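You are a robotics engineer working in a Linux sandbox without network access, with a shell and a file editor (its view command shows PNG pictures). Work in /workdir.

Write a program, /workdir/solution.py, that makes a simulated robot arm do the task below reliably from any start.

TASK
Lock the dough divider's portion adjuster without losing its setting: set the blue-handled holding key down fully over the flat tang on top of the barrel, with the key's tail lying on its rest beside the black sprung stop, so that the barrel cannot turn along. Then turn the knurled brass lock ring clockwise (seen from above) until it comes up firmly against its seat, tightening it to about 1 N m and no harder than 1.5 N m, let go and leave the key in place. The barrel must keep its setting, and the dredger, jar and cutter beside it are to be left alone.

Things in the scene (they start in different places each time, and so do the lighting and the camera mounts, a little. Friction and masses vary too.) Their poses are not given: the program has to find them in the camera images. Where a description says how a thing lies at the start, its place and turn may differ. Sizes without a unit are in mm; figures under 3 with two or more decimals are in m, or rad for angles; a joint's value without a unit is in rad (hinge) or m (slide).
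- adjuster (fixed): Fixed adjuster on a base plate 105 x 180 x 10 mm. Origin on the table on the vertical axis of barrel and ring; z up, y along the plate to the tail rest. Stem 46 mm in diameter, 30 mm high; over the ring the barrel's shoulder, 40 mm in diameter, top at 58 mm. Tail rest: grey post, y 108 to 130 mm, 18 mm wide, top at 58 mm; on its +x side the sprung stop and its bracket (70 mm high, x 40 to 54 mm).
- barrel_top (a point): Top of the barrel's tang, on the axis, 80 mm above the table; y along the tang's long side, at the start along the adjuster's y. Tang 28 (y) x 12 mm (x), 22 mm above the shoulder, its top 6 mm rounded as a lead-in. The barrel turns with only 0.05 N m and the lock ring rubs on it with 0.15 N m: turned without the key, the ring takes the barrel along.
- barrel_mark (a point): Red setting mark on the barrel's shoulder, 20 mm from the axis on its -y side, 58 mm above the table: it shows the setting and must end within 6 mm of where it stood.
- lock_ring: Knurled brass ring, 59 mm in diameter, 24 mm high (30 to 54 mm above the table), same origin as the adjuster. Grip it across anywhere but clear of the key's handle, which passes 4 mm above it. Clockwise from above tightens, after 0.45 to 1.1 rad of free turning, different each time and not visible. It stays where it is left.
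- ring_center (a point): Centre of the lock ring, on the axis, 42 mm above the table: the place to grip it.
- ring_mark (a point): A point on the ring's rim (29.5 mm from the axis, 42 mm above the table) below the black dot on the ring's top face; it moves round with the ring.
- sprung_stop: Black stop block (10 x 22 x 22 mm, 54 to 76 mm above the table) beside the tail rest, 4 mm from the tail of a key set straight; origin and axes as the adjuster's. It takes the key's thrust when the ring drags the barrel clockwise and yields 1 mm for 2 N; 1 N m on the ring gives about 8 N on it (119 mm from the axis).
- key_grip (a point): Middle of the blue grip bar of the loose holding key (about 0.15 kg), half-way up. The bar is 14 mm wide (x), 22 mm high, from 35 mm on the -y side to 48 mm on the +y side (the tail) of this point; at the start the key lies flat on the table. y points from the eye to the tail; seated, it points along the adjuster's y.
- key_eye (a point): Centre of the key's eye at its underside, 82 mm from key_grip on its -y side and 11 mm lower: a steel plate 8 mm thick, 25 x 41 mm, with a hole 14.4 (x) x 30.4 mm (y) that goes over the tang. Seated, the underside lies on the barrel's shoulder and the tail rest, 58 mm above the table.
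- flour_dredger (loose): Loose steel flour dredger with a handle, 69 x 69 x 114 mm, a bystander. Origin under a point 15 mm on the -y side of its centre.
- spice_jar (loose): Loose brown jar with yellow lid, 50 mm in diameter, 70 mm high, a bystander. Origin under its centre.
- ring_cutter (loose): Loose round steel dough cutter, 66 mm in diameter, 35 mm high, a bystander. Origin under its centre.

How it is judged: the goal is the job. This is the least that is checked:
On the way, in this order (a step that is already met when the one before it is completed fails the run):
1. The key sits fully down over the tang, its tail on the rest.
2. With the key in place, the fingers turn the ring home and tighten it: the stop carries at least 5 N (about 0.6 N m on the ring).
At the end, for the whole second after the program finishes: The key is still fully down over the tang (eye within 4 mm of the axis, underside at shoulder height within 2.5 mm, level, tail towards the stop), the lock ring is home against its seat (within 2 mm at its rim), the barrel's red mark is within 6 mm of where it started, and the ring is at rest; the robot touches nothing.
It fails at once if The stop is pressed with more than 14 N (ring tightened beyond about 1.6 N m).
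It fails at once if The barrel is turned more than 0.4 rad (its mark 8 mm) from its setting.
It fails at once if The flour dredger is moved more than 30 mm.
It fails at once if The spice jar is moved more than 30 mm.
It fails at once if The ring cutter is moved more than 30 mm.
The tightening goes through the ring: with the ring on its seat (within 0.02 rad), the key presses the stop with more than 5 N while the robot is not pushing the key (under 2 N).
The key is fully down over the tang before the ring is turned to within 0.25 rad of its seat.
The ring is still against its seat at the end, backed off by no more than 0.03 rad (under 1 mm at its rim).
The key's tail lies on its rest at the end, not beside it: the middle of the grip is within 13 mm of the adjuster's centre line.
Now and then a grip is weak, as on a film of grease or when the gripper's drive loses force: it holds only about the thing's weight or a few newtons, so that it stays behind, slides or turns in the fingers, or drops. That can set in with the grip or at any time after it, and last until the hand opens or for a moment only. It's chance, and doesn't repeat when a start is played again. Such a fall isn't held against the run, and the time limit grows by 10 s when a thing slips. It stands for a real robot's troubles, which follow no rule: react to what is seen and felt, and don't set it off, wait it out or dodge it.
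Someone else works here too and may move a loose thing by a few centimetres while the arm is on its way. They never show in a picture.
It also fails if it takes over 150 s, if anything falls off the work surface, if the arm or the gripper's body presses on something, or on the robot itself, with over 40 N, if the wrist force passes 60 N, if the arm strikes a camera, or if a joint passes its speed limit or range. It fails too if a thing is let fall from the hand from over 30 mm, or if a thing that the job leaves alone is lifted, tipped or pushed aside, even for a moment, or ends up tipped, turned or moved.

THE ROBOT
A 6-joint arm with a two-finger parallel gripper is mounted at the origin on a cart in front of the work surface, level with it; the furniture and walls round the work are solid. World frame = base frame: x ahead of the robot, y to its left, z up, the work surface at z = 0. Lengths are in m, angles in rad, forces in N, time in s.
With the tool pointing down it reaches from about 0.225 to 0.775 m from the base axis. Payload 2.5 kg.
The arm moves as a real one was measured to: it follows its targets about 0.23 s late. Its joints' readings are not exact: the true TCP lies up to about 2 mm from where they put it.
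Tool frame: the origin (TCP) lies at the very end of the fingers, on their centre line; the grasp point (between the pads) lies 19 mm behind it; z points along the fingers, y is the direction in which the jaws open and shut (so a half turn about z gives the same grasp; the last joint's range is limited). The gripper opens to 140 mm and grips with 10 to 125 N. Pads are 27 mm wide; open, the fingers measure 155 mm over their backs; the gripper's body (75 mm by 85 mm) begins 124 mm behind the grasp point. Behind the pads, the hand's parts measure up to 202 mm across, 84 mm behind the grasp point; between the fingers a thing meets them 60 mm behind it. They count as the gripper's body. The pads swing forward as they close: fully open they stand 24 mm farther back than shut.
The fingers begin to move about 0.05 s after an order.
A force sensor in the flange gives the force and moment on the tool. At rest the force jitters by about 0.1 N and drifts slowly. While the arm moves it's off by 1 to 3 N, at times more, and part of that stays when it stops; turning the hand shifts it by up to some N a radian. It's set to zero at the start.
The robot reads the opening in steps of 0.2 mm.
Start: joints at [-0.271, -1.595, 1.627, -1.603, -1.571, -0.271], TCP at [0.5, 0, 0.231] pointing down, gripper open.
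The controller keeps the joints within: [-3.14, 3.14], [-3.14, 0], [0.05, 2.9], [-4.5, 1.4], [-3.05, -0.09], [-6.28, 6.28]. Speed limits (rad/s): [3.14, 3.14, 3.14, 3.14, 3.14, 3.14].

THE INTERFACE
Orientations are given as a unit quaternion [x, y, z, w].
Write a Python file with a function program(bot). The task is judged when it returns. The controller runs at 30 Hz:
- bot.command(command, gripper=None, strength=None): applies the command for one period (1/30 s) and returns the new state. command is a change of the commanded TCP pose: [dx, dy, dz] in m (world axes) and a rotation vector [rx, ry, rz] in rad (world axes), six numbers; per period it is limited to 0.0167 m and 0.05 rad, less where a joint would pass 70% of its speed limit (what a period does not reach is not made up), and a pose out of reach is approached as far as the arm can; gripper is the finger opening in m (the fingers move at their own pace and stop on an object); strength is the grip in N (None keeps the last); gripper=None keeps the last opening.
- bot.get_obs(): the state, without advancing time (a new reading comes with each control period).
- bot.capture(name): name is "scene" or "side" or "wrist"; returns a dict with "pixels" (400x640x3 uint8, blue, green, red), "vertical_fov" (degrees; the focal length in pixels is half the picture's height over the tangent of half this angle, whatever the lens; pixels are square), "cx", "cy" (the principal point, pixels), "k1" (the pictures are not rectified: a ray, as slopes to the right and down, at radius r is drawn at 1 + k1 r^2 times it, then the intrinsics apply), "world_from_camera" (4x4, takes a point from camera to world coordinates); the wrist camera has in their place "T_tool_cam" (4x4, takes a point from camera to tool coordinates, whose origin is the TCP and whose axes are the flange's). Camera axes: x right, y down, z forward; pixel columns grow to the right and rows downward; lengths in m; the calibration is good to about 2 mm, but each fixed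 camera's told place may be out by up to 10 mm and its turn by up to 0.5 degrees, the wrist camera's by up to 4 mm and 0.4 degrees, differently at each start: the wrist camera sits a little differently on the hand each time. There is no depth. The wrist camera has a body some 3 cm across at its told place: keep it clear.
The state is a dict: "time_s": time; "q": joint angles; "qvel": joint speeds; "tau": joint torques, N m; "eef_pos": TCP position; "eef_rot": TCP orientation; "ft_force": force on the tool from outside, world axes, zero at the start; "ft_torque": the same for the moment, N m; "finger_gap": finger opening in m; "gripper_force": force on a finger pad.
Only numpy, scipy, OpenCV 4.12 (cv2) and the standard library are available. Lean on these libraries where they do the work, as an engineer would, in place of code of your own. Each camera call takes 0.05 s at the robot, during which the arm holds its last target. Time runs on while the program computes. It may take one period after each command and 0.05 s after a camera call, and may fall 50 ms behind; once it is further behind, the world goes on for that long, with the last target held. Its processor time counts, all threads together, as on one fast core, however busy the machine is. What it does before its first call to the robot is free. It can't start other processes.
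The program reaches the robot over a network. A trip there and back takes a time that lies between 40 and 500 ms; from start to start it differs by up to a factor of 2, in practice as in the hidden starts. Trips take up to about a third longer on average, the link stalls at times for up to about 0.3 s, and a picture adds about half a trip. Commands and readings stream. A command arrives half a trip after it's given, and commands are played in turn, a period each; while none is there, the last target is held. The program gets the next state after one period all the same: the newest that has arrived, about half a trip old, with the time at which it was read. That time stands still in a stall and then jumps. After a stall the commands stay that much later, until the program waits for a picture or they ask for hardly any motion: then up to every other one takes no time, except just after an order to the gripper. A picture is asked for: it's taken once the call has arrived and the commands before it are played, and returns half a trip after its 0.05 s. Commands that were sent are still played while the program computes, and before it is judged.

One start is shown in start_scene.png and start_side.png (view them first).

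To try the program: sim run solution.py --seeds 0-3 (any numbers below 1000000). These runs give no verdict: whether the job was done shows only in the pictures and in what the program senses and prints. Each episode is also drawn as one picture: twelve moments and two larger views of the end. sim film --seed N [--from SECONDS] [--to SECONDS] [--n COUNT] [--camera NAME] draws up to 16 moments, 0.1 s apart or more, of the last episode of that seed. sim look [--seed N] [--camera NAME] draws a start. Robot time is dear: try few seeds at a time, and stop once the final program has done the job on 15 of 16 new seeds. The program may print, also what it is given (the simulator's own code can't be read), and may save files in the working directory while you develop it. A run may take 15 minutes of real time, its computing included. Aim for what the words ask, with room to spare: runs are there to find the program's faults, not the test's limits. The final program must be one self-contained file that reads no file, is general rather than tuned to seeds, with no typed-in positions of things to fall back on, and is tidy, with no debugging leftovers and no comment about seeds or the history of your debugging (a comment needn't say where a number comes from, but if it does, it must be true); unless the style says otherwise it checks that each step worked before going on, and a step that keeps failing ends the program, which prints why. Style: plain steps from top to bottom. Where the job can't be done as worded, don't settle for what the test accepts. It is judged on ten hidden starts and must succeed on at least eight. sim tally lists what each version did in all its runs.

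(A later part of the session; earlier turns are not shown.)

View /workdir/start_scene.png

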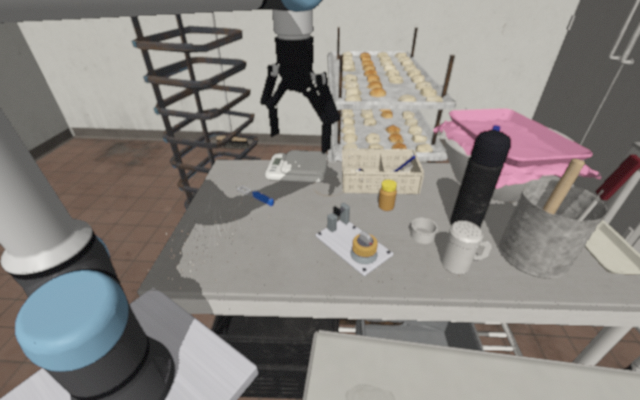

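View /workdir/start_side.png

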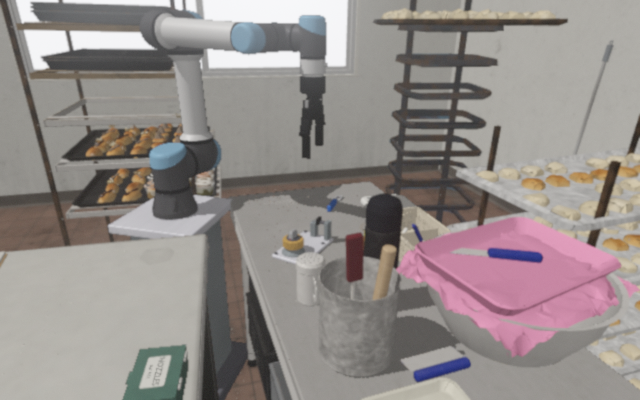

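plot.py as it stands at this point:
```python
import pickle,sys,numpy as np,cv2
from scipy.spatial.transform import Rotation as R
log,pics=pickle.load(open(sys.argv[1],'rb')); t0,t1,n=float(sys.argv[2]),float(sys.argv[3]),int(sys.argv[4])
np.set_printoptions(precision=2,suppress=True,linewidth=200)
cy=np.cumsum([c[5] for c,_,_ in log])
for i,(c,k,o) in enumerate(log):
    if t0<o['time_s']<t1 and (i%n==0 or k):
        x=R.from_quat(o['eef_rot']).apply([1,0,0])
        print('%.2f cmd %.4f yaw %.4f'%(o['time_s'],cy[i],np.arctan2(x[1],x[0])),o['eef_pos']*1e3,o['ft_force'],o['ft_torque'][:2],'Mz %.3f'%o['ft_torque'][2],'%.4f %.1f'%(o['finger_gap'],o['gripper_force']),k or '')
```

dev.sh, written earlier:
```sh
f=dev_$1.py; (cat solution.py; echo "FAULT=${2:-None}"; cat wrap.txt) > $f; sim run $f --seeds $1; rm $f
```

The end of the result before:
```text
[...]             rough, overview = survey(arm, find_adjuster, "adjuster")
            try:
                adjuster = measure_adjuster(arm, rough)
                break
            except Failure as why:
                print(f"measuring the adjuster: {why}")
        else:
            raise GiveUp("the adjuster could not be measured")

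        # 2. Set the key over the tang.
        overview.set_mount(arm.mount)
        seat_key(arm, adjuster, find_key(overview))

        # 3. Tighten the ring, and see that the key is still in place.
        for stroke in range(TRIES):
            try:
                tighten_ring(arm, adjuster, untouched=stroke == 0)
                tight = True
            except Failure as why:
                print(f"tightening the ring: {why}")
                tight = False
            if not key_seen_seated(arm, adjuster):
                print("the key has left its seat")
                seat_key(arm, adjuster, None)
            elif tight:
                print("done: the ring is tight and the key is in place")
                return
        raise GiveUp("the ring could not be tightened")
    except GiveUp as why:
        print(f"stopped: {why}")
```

```bash
cd /workdir; sh dev.sh 12 "('ring',0.08)"; sim run solution.py --seeds 100-103
```

```text
seed 12: ran (103.04 s, 0.05 s of it while the program computed)
  peaks (forces smoothed over 0.04 s; joint_speed as a share of its limit): {'wrist_N': 17.34, 'joint_speed': 0.46}
  printed:
       seat err mm [ 32.6 283.4 -58.   29.8 283.4 -58. ]
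    seating the key: no firm grip on the bar
       seat err mm [-0.2 -0.3  0.3 -0.2 -0.5  0.5]
       INJECT ring 55.0417
    tightening the ring: no seat was felt within the stroke
       seat err mm [ 1.5 -0.4  0.6  3.7 -0.6  0.6]
    the ring is tightened to 0.96 N m
       seat err mm [ 1.5 -0.7  0.5  3.6 -1.   0.8]
    done: the ring is tight and the key is in place
       peak Mz 1.00 ring from 54.1 to 94.8
    d/r_062506_320.pkl
seed 12 drawn, picture: /workdir/pics/film_19_12.png
1 run
seed 100: ran (71.21 s)
  peaks (forces smoothed over 0.04 s; joint_speed as a share of its limit): {'wrist_N': 11.24, 'joint_speed': 0.5}
  printed:
    the ring is tightened to 1.02 N m
    done: the ring is tight and the key is in place
seed 101: ran (71.26 s)
  peaks (forces smoothed over 0.04 s; joint_speed as a share of its limit): {'wrist_N': 13.73, 'joint_speed': 0.37}
  printed:
    the ring is tightened to 0.95 N m
    done: the ring is tight and the key is in place
seed 102: ran (105.84 s)
  peaks (forces smoothed over 0.04 s; joint_speed as a share of its limit): {'wrist_N': 14.32, 'joint_speed': 0.37}; upsets: ['holding_key was moved 26 mm at 10.8 s']
  printed:
    seating the key: the key caught on its way down
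    the ring is tightened to 1.01 N m
    done: the ring is tight and the key is in place
seed 103: ran (60.82 s)
  peaks (forces smoothed over 0.04 s; joint_speed as a share of its limit): {'wrist_N': 12.76, 'joint_speed': 0.37}; upsets: ['holding_key was moved 18 mm at 9.6 s']
  printed:
    the ring is tightened to 1.05 N m
    done: the ring is tight and the key is in place
seed 100 drawn, picture: /workdir/pics/film_23_100.png
seed 101 drawn, picture: /workdir/pics/film_23_101.png
seed 102 drawn, picture: /workdir/pics/film_23_102.png
seed 103 drawn, picture: /workdir/pics/film_23_103.png
4 run
```

```bash
cd /workdir; sim film --seed 102 --from 28 --to 46 --n 16 --camera wrist
```

View /workdir/pics/film_23_102.png

```text
picture: /workdir/pics/part_2_102.png
```

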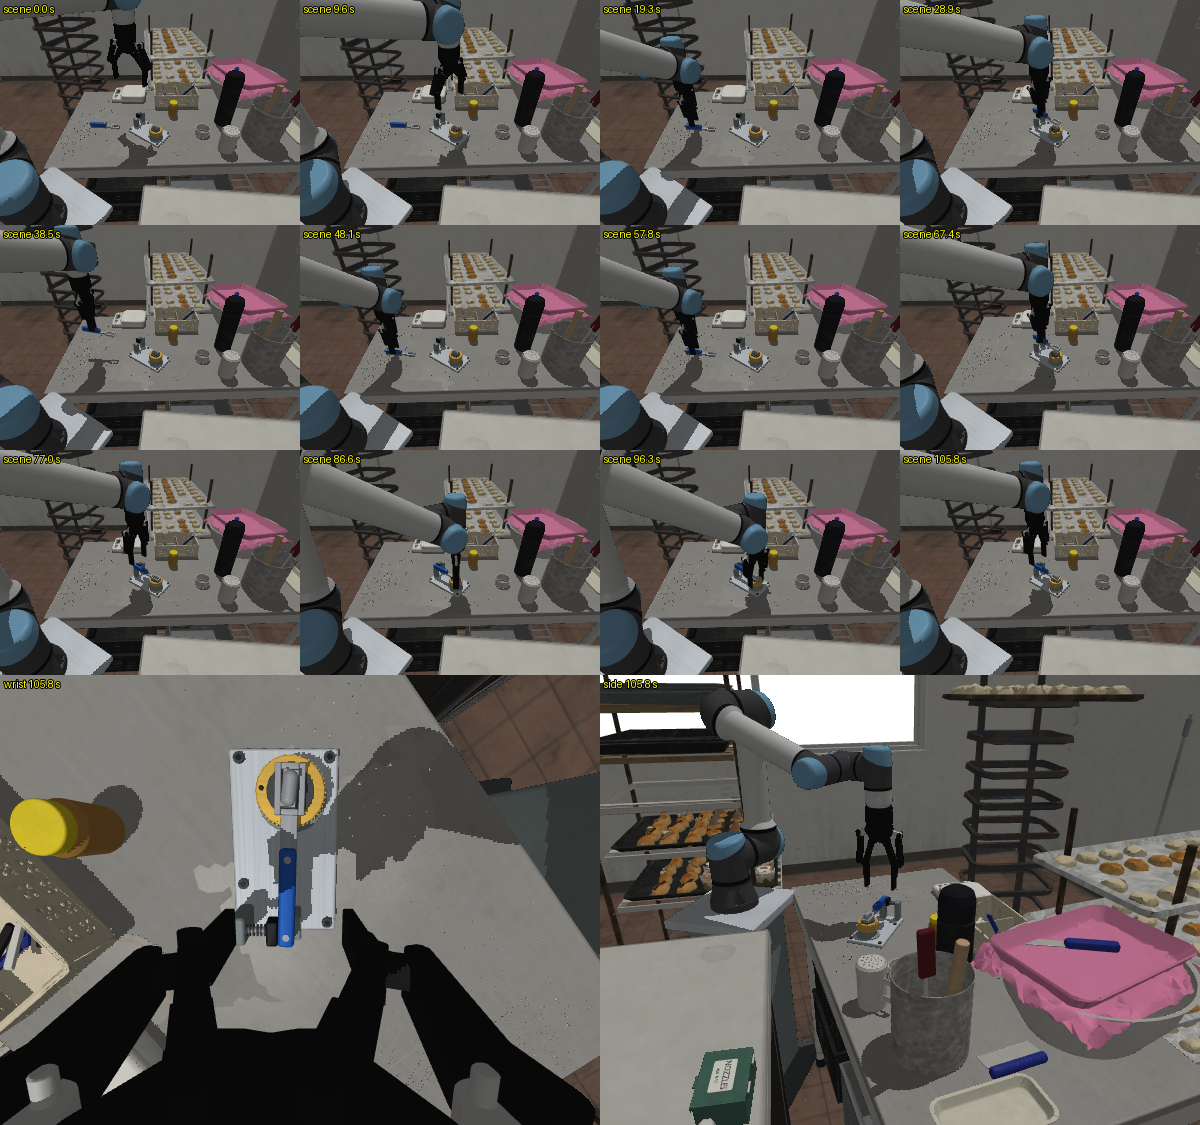

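```bash
cd /workdir; sim film --seed 102 --from 28 --to 35.5 --n 16 --camera wrist; sh dev.sh 102
```

View /workdir/pics/part_3_102.png

```text
picture: /workdir/pics/part_3_102.png
seed 102: ran (68.79 s)
  peaks (forces smoothed over 0.04 s; joint_speed as a share of its limit): {'wrist_N': 14.33, 'joint_speed': 0.37}; upsets: ['holding_key was moved 26 mm at 10.8 s']
  printed:
       seat err mm [-116.9  201.9  -58.  -151.5  192.   -58. ]
       seat err mm [ 0.1 -0.2  0.3  0.2 -0.3  0.3]
    the ring is tightened to 1.02 N m
       seat err mm [ 1.7 -0.3  0.5  3.8 -0.4  0.4]
    done: the ring is tight and the key is in place
       peak Mz 1.03 ring from 48.8 to 61.1
    d/r_062939_648.pkl
seed 102 drawn, picture: /workdir/pics/film_24_102.png
1 run
```

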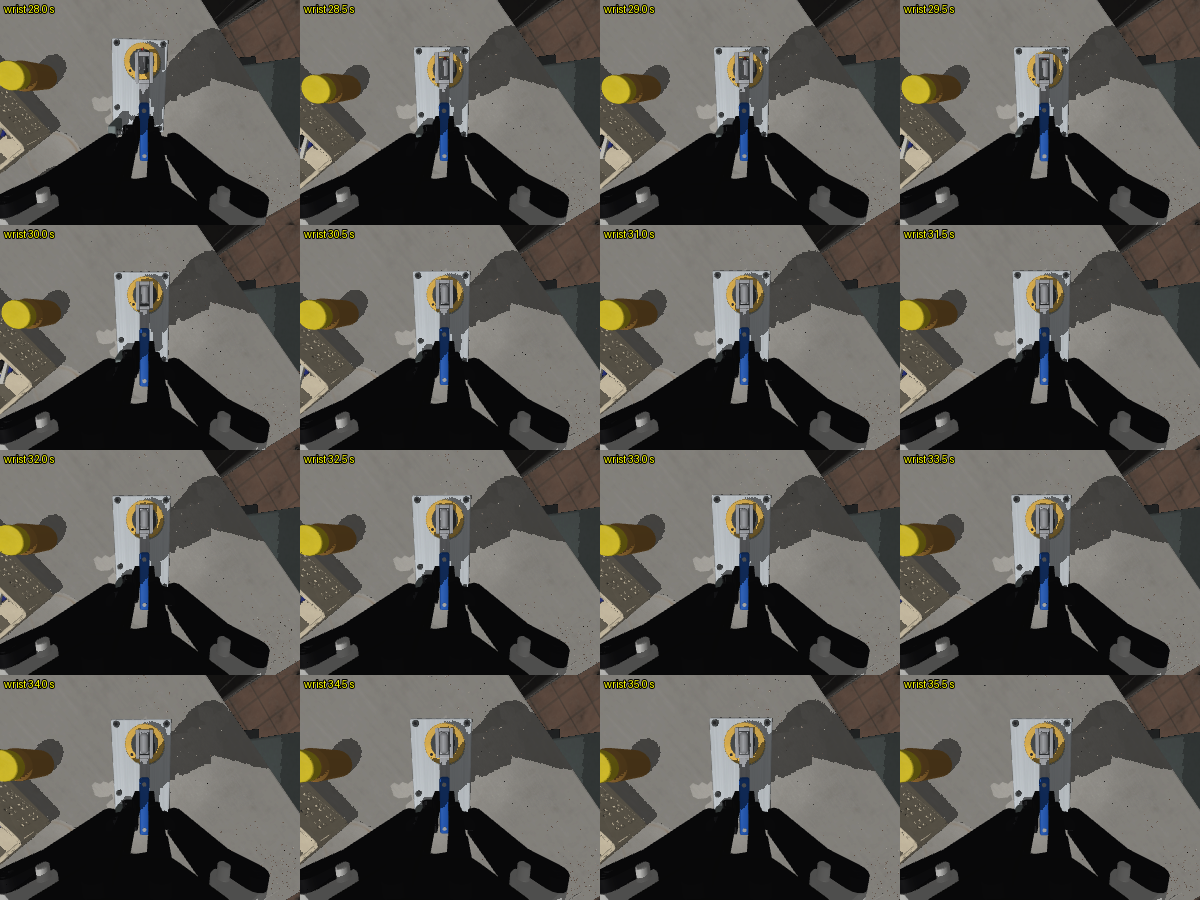

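```bash
cd /workdir; python3 plot.py d/r_062939_648.pkl 29.5 39 3 | cut -c1-110; python3 - <<'E'
import pickle,glob,numpy as np
for f in sorted(glob.glob('d/r_*.pkl')):
    log,_=pickle.load(open(f,'rb'))
    z=np.array([o['eef_pos'][2] for _,_,o in log]);F=np.array([o['ft_force'][2] for _,_,o in log]);g=np.array([o['finger_gap'] for _,_,o in log])
    m=(z>.0645)&(z<.087)&(g<.016)&(g>.008)&(np.gradient(z)<=0)
    if m.sum()>20: print(f,np.round([F[m].min(),np.median(F[m]),F[m].max()],1))
E
```

```text
29.59 cmd -1.6864 yaw -1.6864 [501.37 -46.99  99.9 ] [ 0.42  0.2  -1.03] [ 0.02 -0.01] Mz -0.006 0.0115 46.3 
29.73 cmd -1.6864 yaw -1.6864 [501.37 -46.98  99.9 ] [ 0.12  0.15 -1.05] [0.01 0.  ] Mz 0.007 0.0115 46.3 
29.85 cmd -1.6864 yaw -1.6864 [501.39 -46.99  99.92] [ 0.06  0.35 -1.38] [ 0.01 -0.  ] Mz 0.001 0.0115 46.3 
29.90 cmd -1.6864 yaw -1.6864 [501.37 -46.99  99.91] [ 0.35  0.22 -1.11] [0.01 0.  ] Mz 0.008 0.0115 46.3 
29.99 cmd -1.6864 yaw -1.6864 [501.38 -46.99  99.92] [ 0.21  0.03 -1.09] [ 0.02 -0.  ] Mz 0.008 0.0115 46.3 
30.15 cmd -1.6864 yaw -1.6864 [501.38 -46.98  99.9 ] [-0.06  0.28 -1.07] [0.02 0.  ] Mz -0.000 0.0115 46.3 
30.23 cmd -1.6864 yaw -1.6864 [501.41 -47.01  99.55] [ 0.36  0.36 -1.41] [ 0.01 -0.  ] Mz 0.005 0.0115 46.3 
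30.34 cmd -1.6864 yaw -1.6864 [501.51 -47.05  97.49] [ 0.54  0.18 -1.56] [ 0.02 -0.  ] Mz 0.001 0.0115 46.3 
30.44 cmd -1.6864 yaw -1.6864 [501.5  -47.09  93.86] [-0.11  0.75 -1.68] [ 0.01 -0.01] Mz 0.001 0.0115 46.3 
30.54 cmd -1.6864 yaw -1.6864 [501.48 -47.1   90.57] [-0.11  0.46 -1.33] [ 0.01 -0.  ] Mz -0.002 0.0115 46.3 
30.63 cmd -1.6864 yaw -1.6865 [501.49 -47.11  88.8 ] [ 0.77  0.5  -1.28] [ 0.01 -0.01] Mz 0.007 0.0115 46.3 
30.68 cmd -1.6864 yaw -1.6865 [501.5  -47.11  88.31] [ 0.74  0.36 -1.06] [ 0.02 -0.  ] Mz 0.005 0.0115 46.3 
30.77 cmd -1.6864 yaw -1.6864 [501.52 -47.13  87.69] [ 0.47  0.19 -1.16] [0. 0.] Mz -0.000 0.0115 46.3 
30.92 cmd -1.6864 yaw -1.6864 [501.54 -47.13  87.31] [ 0.55  0.11 -1.01] [0.01 0.  ] Mz 0.002 0.0115 46.3 
31.02 cmd -1.6864 yaw -1.6864 [501.56 -47.14  87.24] [ 0.6   0.02 -0.89] [ 0.01 -0.  ] Mz 0.001 0.0115 46.3 
31.14 cmd -1.6864 yaw -1.6865 [501.55 -47.15  87.18] [ 0.09  0.05 -0.9 ] [ 0.02 -0.  ] Mz -0.000 0.0115 46.3 
31.20 cmd -1.6864 yaw -1.6864 [501.56 -47.15  87.2 ] [ 0.36  0.03 -0.86] [ 0.01 -0.  ] Mz 0.006 0.0115 46.3 
31.34 cmd -1.6864 yaw -1.6865 [501.54 -47.15  87.17] [ 0.44 -0.03 -1.19] [0.01 0.  ] Mz 0.003 0.0115 46.3 
31.44 cmd -1.6864 yaw -1.6865 [501.56 -47.15  87.18] [ 0.4  -0.2  -0.71] [0.01 0.01] Mz 0.005 0.0115 46.3 
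31.52 cmd -1.6864 yaw -1.6865 [501.55 -47.14  87.17] [ 0.51 -0.2  -1.22] [ 0.02 -0.01] Mz -0.003 0.0115 46.3 
31.65 cmd -1.6864 yaw -1.6864 [501.55 -47.13  87.16] [ 0.42  0.08 -1.08] [ 0.01 -0.01] Mz -0.002 0.0115 46.3 
31.75 cmd -1.6864 yaw -1.6865 [501.55 -47.15  87.12] [-0.03 -0.32 -0.82] [0.01 0.  ] Mz -0.004 0.0115 46.3 
31.84 cmd -1.6864 yaw -1.6864 [501.55 -47.14  86.99] [ 0.37 -0.02 -0.79] [0. 0.] Mz -0.004 0.0115 46.3 
31.94 cmd -1.6864 yaw -1.6865 [501.56 -47.15  86.73] [-0.08 -0.11 -0.84] [ 0.01 -0.01] Mz 0.002 0.0115 46.3 
32.04 cmd -1.6864 yaw -1.6864 [501.56 -47.13  86.32] [ 0.8   0.02 -0.93] [ 0.01 -0.  ] Mz 0.002 0.0115 46.3 
32.12 cmd -1.6864 yaw -1.6865 [501.55 -47.14  85.93] [ 0.08  0.08 -1.35] [ 0.01 -0.  ] Mz 0.009 0.0115 46.3 
32.24 cmd -1.6864 yaw -1.6865 [501.55 -47.14  85.26] [ 0.05 -0.19 -0.73] [ 0.01 -0.01] Mz 0.001 0.0115 46.3 
32.33 cmd -1.6864 yaw -1.6864 [501.54 -47.13  84.77] [-0.39  0.11 -1.47] [0.02 0.  ] Mz 0.002 0.0115 46.3 
32.42 cmd -1.6864 yaw -1.6865 [501.56 -47.15  84.2 ] [ 0.45 -0.12 -1.61] [0.01 0.  ] Mz 0.007 0.0115 46.3 
32.53 cmd -1.6864 yaw -1.6865 [501.55 -47.14  83.56] [-0.34  0.03 -1.86] [ 0.01 -0.  ] Mz -0.003 0.0115 46.3 
32.64 cmd -1.6864 yaw -1.6865 [501.56 -47.14  82.93] [ 0.03  0.25 -1.2 ] [ 0.02 -0.  ] Mz 0.002 0.0115 46.3 
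32.75 cmd -1.6864 yaw -1.6865 [501.55 -47.13  82.27] [ 0.6   0.63 -1.5 ] [ 0.01 -0.01] Mz 0.005 0.0115 46.3 
32.83 cmd -1.6864 yaw -1.6864 [501.55 -47.15  81.84] [ 0.67  0.51 -1.09] [ 0.01 -0.01] Mz 0.007 0.0115 46.3 
32.94 cmd -1.6864 yaw -1.6865 [501.55 -47.14  81.25] [ 0.35  0.6  -1.19] [ 0.01 -0.  ] Mz 0.005 0.0115 46.3 
33.04 cmd -1.6864 yaw -1.6864 [501.55 -47.14  80.69] [-0.09  0.21 -1.04] [0.02 0.01] Mz 0.001 0.0115 46.3 
33.14 cmd -1.6864 yaw -1.6865 [501.55 -47.14  80.13] [ 0.3   0.32 -1.46] [ 0.01 -0.  ] Mz 0.000 0.0115 46.3 
33.24 cmd -1.6864 yaw -1.6864 [501.54 -47.13  79.52] [ 0.55  0.59 -1.2 ] [ 0.01 -0.01] Mz 0.009 0.0115 46.3 
33.33 cmd -1.6864 yaw -1.6864 [501.55 -47.11  79.  ] [ 0.5   0.02 -1.18] [ 0.01 -0.  ] Mz 0.003 0.0115 46.3 
33.43 cmd -1.6864 yaw -1.6864 [501.56 -47.15  78.44] [-0.3   0.33 -1.47] [ 0.01 -0.01] Mz -0.009 0.0115 46.3 
33.55 cmd -1.6864 yaw -1.6864 [501.55 -47.14  77.88] [ 0.15  0.64 -1.02] [ 0.01 -0.01] Mz -0.000 0.0115 46.3 
33.62 cmd -1.6864 yaw -1.6865 [501.53 -47.14  77.57] [ 0.12  0.03 -1.17] [ 0.01 -0.01] Mz -0.000 0.0115 46.3 
33.73 cmd -1.6864 yaw -1.6865 [501.55 -47.13  77.32] [ 0.04  0.1  -1.08] [ 0.01 -0.  ] Mz -0.001 0.0115 46.3 
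33.85 cmd -1.6864 yaw -1.6864 [501.56 -47.12  76.95] [ 0.04  0.41 -1.36] [ 0.02 -0.  ] Mz -0.002 0.0115 46.3 
33.94 cmd -1.6864 yaw -1.6864 [501.57 -47.14  76.42] [ 0.44  0.18 -1.46] [0.01 0.  ] Mz 0.006 0.0115 46.3 
34.04 cmd -1.6864 yaw -1.6865 [501.56 -47.15  75.46] [ 0.25 -0.31 -1.04] [0.01 0.  ] Mz 0.006 0.0115 46.3 
34.15 cmd -1.6864 yaw -1.6864 [501.56 -47.14  74.14] [ 0.81 -0.12 -0.84] [0.01 0.  ] Mz -0.007 0.0115 46.3 
34.20 cmd -1.6864 yaw -1.6864 [501.55 -47.13  73.47] [ 0.21  0.27 -1.16] [ 0.01 -0.  ] Mz 0.000 0.0115 46.3 
34.35 cmd -1.6864 yaw -1.6865 [501.55 -47.15  71.3 ] [ 0.19  0.33 -1.06] [ 0.01 -0.  ] Mz -0.002 0.0115 46.3 
34.44 cmd -1.6864 yaw -1.6864 [501.55 -47.14  69.94] [ 0.68  0.46 -1.26] [ 0.01 -0.  ] Mz -0.001 0.0115 46.3 
34.55 cmd -1.6864 yaw -1.6864 [501.57 -47.13  68.34] [ 0.61  0.78 -1.21] [ 0.01 -0.01] Mz 0.011 0.0115 46.3 
34.64 cmd -1.6864 yaw -1.6865 [501.54 -47.14  67.03] [ 0.37  0.25 -0.75] [ 0.01 -0.01] Mz -0.009 0.0115 46.3 
34.74 cmd -1.6864 yaw -1.6864 [501.54 -47.13  65.84] [ 0.58  0.5  -1.2 ] [ 0.02 -0.  ] Mz -0.002 0.0115 46.3 
34.82 cmd -1.6864 yaw -1.6864 [501.53 -47.13  65.18] [ 0.53  0.43 -1.23] [ 0.01 -0.  ] Mz 0.001 0.0115 46.3 
34.93 cmd -1.6864 yaw -1.6864 [501.54 -47.13  64.58] [ 0.46  0.78 -1.1 ] [ 0.01 -0.  ] Mz 0.002 0.0115 46.3 
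35.04 cmd -1.6864 yaw -1.6864 [501.54 -47.12  64.28] [-0.14  0.82 -1.21] [ 0.02 -0.01] Mz 0.001 0.0115 46.3 
35.14 cmd -1.6864 yaw -1.6864 [501.54 -47.14  64.1 ] [ 0.79  0.88 -1.35] [ 0.02 -0.01] Mz -0.005 0.0115 46.3 
35.24 cmd -1.6864 yaw -1.6864 [501.55 -47.13  63.97] [ 0.38  0.8  -1.49] [ 0.02 -0.  ] Mz -0.001 0.0115 46.3 
35.34 cmd -1.6864 yaw -1.6864 [501.55 -47.13  63.84] [ 0.45  0.66 -1.27] [ 0.02 -0.  ] Mz -0.001 0.0115 46.3 
35.42 cmd -1.6864 yaw -1.6865 [501.55 -47.14  63.73] [ 0.19  0.69 -1.33] [ 0.01 -0.01] Mz 0.002 0.0115 46.3 
35.54 cmd -1.6864 yaw -1.6864 [501.55 -47.14  63.6 ] [ 0.3   0.56 -1.28] [ 0.02 -0.  ] Mz 0.003 0.0115 46.3 
35.62 cmd -1.6864 yaw -1.6864 [501.55 -47.14  63.49] [ 0.53  0.34 -0.93] [ 0. -0.] Mz -0.002 0.0115 46.3 
35.73 cmd -1.6864 yaw -1.6865 [501.55 -47.14  63.37] [ 0.5   0.52 -0.98] [ 0.01 -0.01] Mz 0.000 0.0115 46.3 
35.83 cmd -1.6864 yaw -1.6864 [501.54 -47.13  63.23] [ 0.45  0.51 -0.91] [0.02 0.  ] Mz 0.002 0.0115 46.3 
35.94 cmd -1.6864 yaw -1.6864 [501.55 -47.12  63.11] [ 0.34  0.78 -1.19] [0.01 0.  ] Mz -0.001 0.0115 46.3 
36.04 cmd -1.6864 yaw -1.6864 [501.55 -47.14  63.  ] [ 0.32  1.05 -1.11] [ 0.01 -0.  ] Mz -0.001 0.0115 46.3 
36.14 cmd -1.6864 yaw -1.6864 [501.55 -47.13  62.84] [ 0.21  0.51 -1.02] [ 0.01 -0.  ] Mz 0.001 0.0115 46.3 
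36.23 cmd -1.6864 yaw -1.6865 [501.54 -47.14  62.7 ] [ 0.37  0.75 -1.19] [ 0.01 -0.  ] Mz 0.005 0.0115 46.3 
36.28 cmd -1.6864 yaw -1.6864 [501.54 -47.14  62.63] [ 0.28  0.85 -1.06] [ 0.01 -0.  ] Mz -0.000 0.0115 46.3 
36.38 cmd -1.6864 yaw -1.6864 [501.54 -47.14  62.5 ] [ 0.29  0.43 -0.87] [ 0.01 -0.  ] Mz 0.006 0.0115 46.3 
36.51 cmd -1.6864 yaw -1.6864 [501.55 -47.13  62.33] [ 0.49  0.57 -0.7 ] [ 0.01 -0.01] Mz 0.007 0.0115 46.3 
36.56 cmd -1.6864 yaw -1.6864 [501.54 -47.14  62.29] [0.24 0.77 0.17] [0.02 0.06] Mz -0.003 0.0115 46.4 
36.74 cmd -1.6864 yaw -1.6864 [501.65 -47.18  62.23] [-0.46  0.74  2.8 ] [0.12 0.33] Mz 0.007 0.0115 46.7 
36.83 cmd -1.6864 yaw -1.6864 [501.72 -47.19  62.21] [-0.59  0.76  4.79] [0.17 0.48] Mz 0.008 0.0115 46.9 
36.92 cmd -1.6864 yaw -1.6864 [501.78 -47.21  62.2 ] [-1.05  1.05  6.12] [0.2  0.59] Mz 0.010 0.0115 47.0 
37.03 cmd -1.6864 yaw -1.6864 [501.86 -47.23  62.18] [-1.51  1.41  8.71] [0.28 0.77] Mz 0.010 0.0115 47.2 
37.10 cmd -1.6864 yaw -1.6864 [501.91 -47.25  62.16] [-1.83  1.38 10.22] [0.32 0.87] Mz 0.011 0.0115 47.4 {'gr
37.13 cmd -1.6864 yaw -1.6864 [501.93 -47.27  62.16] [-2.43  1.65 10.37] [0.34 0.93] Mz 0.013 0.0115 47.4 
37.25 cmd -1.6864 yaw -1.6864 [502.01 -47.29  62.13] [-2.45  1.66 12.54] [0.41 1.08] Mz 0.018 0.0115 47.6 
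37.34 cmd -1.6864 yaw -1.6864 [502.02 -47.29  62.11] [-2.55  1.7  12.16] [0.41 1.1 ] Mz 0.014 0.0115 47.6 
37.45 cmd -1.6864 yaw -1.6863 [502.02 -47.28  62.16] [-1.33  1.24  8.87] [0.25 0.61] Mz 0.013 0.0115 47.4 
37.55 cmd -1.6864 yaw -1.6864 [501.99 -47.26  62.22] [1.22 0.38 3.06] [ 0.01 -0.22] Mz 0.011 0.0115 46.8 
37.62 cmd -1.6864 yaw -1.6864 [501.73 -47.2   62.1 ] [0.44 0.23 0.37] [-0.01  0.03] Mz 0.003 0.0193 0.0 
37.75 cmd -1.6864 yaw -1.6864 [501.66 -47.18  62.18] [0.09 0.25 0.14] [-0. -0.] Mz -0.002 0.0400 0.0 
37.80 cmd -1.6864 yaw -1.6864 [501.65 -47.18  62.2 ] [-0.09  0.48  0.28] [0. 0.] Mz 0.005 0.0400 0.0 
37.90 cmd -1.6864 yaw -1.6865 [501.63 -47.17  62.22] [0.2  0.62 0.38] [-0.  0.] Mz -0.002 0.0400 0.0 
38.04 cmd -1.6864 yaw -1.6864 [501.64 -47.17  62.25] [0.48 0.49 0.3 ] [-0.  0.] Mz -0.001 0.0400 0.0 
38.15 cmd -1.6864 yaw -1.6864 [501.63 -47.18  62.25] [0.18 0.46 0.54] [-0. -0.] Mz 0.009 0.0400 0.0 
38.25 cmd -1.6864 yaw -1.6864 [501.63 -47.16  62.25] [0.29 0.58 0.32] [-0.01 -0.  ] Mz 0.000 0.0400 0.0 
38.26 cmd -1.6864 yaw -1.6864 [501.65 -47.17  62.27] [0.15 0.48 0.2 ] [ 0. -0.] Mz 0.006 0.0400 0.0 {'gripper'
38.32 cmd -1.6864 yaw -1.6864 [501.62 -47.16  62.31] [0.67 0.58 0.09] [-0. -0.] Mz 0.007 0.0400 0.0 
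38.45 cmd -1.6864 yaw -1.6865 [501.5  -47.14  64.76] [ 0.05  0.8  -0.49] [0.01 0.  ] Mz 0.003 0.0400 0.0 
38.53 cmd -1.6864 yaw -1.6864 [501.51 -47.13  69.68] [-0.08  1.15 -1.15] [0.   0.01] Mz -0.007 0.0400 0.0 
38.64 cmd -1.6864 yaw -1.6864 [501.68 -47.19  80.58] [0.31 0.04 0.9 ] [ 0. -0.] Mz 0.006 0.0400 0.0 
38.73 cmd -1.6864 yaw -1.6865 [501.91 -47.27  91.09] [ 0.03  0.39 -0.34] [0. 0.] Mz -0.005 0.0400 0.0 
38.83 cmd -1.6864 yaw -1.6864 [501.97 -47.28 100.29] [ 0.35 -1.02  0.11] [-0.  0.] Mz -0.002 0.0459 0.0 
38.88 cmd -1.6864 yaw -1.6864 [501.97 -47.23 102.99] [0.63 0.69 0.07] [-0.01  0.01] Mz 0.002 0.0562 0.0 
d/r_055445_414.pkl [-1.4 -0.8 -0.2]
d/r_060048_516.pkl [-2.7 -2.1 -1.5]
d/r_060053_139.pkl [-2.3 -1.6 -1. ]
d/r_060059_770.pkl [-2.  -1.4 -0.7]
d/r_060124_98.pkl [-1.8 -1.1 -0.3]
d/r_060629_504.pkl [-1.3 -0.9  0.1]
d/r_060853_177.pkl [-1.8 -1.1 -0.2]
d/r_061211_228.pkl [-1.4 -0.5  0.1]
d/r_062148_906.pkl [-2.  -1.3 -0.7]
d/r_062154_191.pkl [-2.9 -2.1 -1.2]
d/r_062506_320.pkl [-1.9 -1.2 -0.6]
d/r_062939_648.pkl [-1.9 -1.2 -0.6]
```

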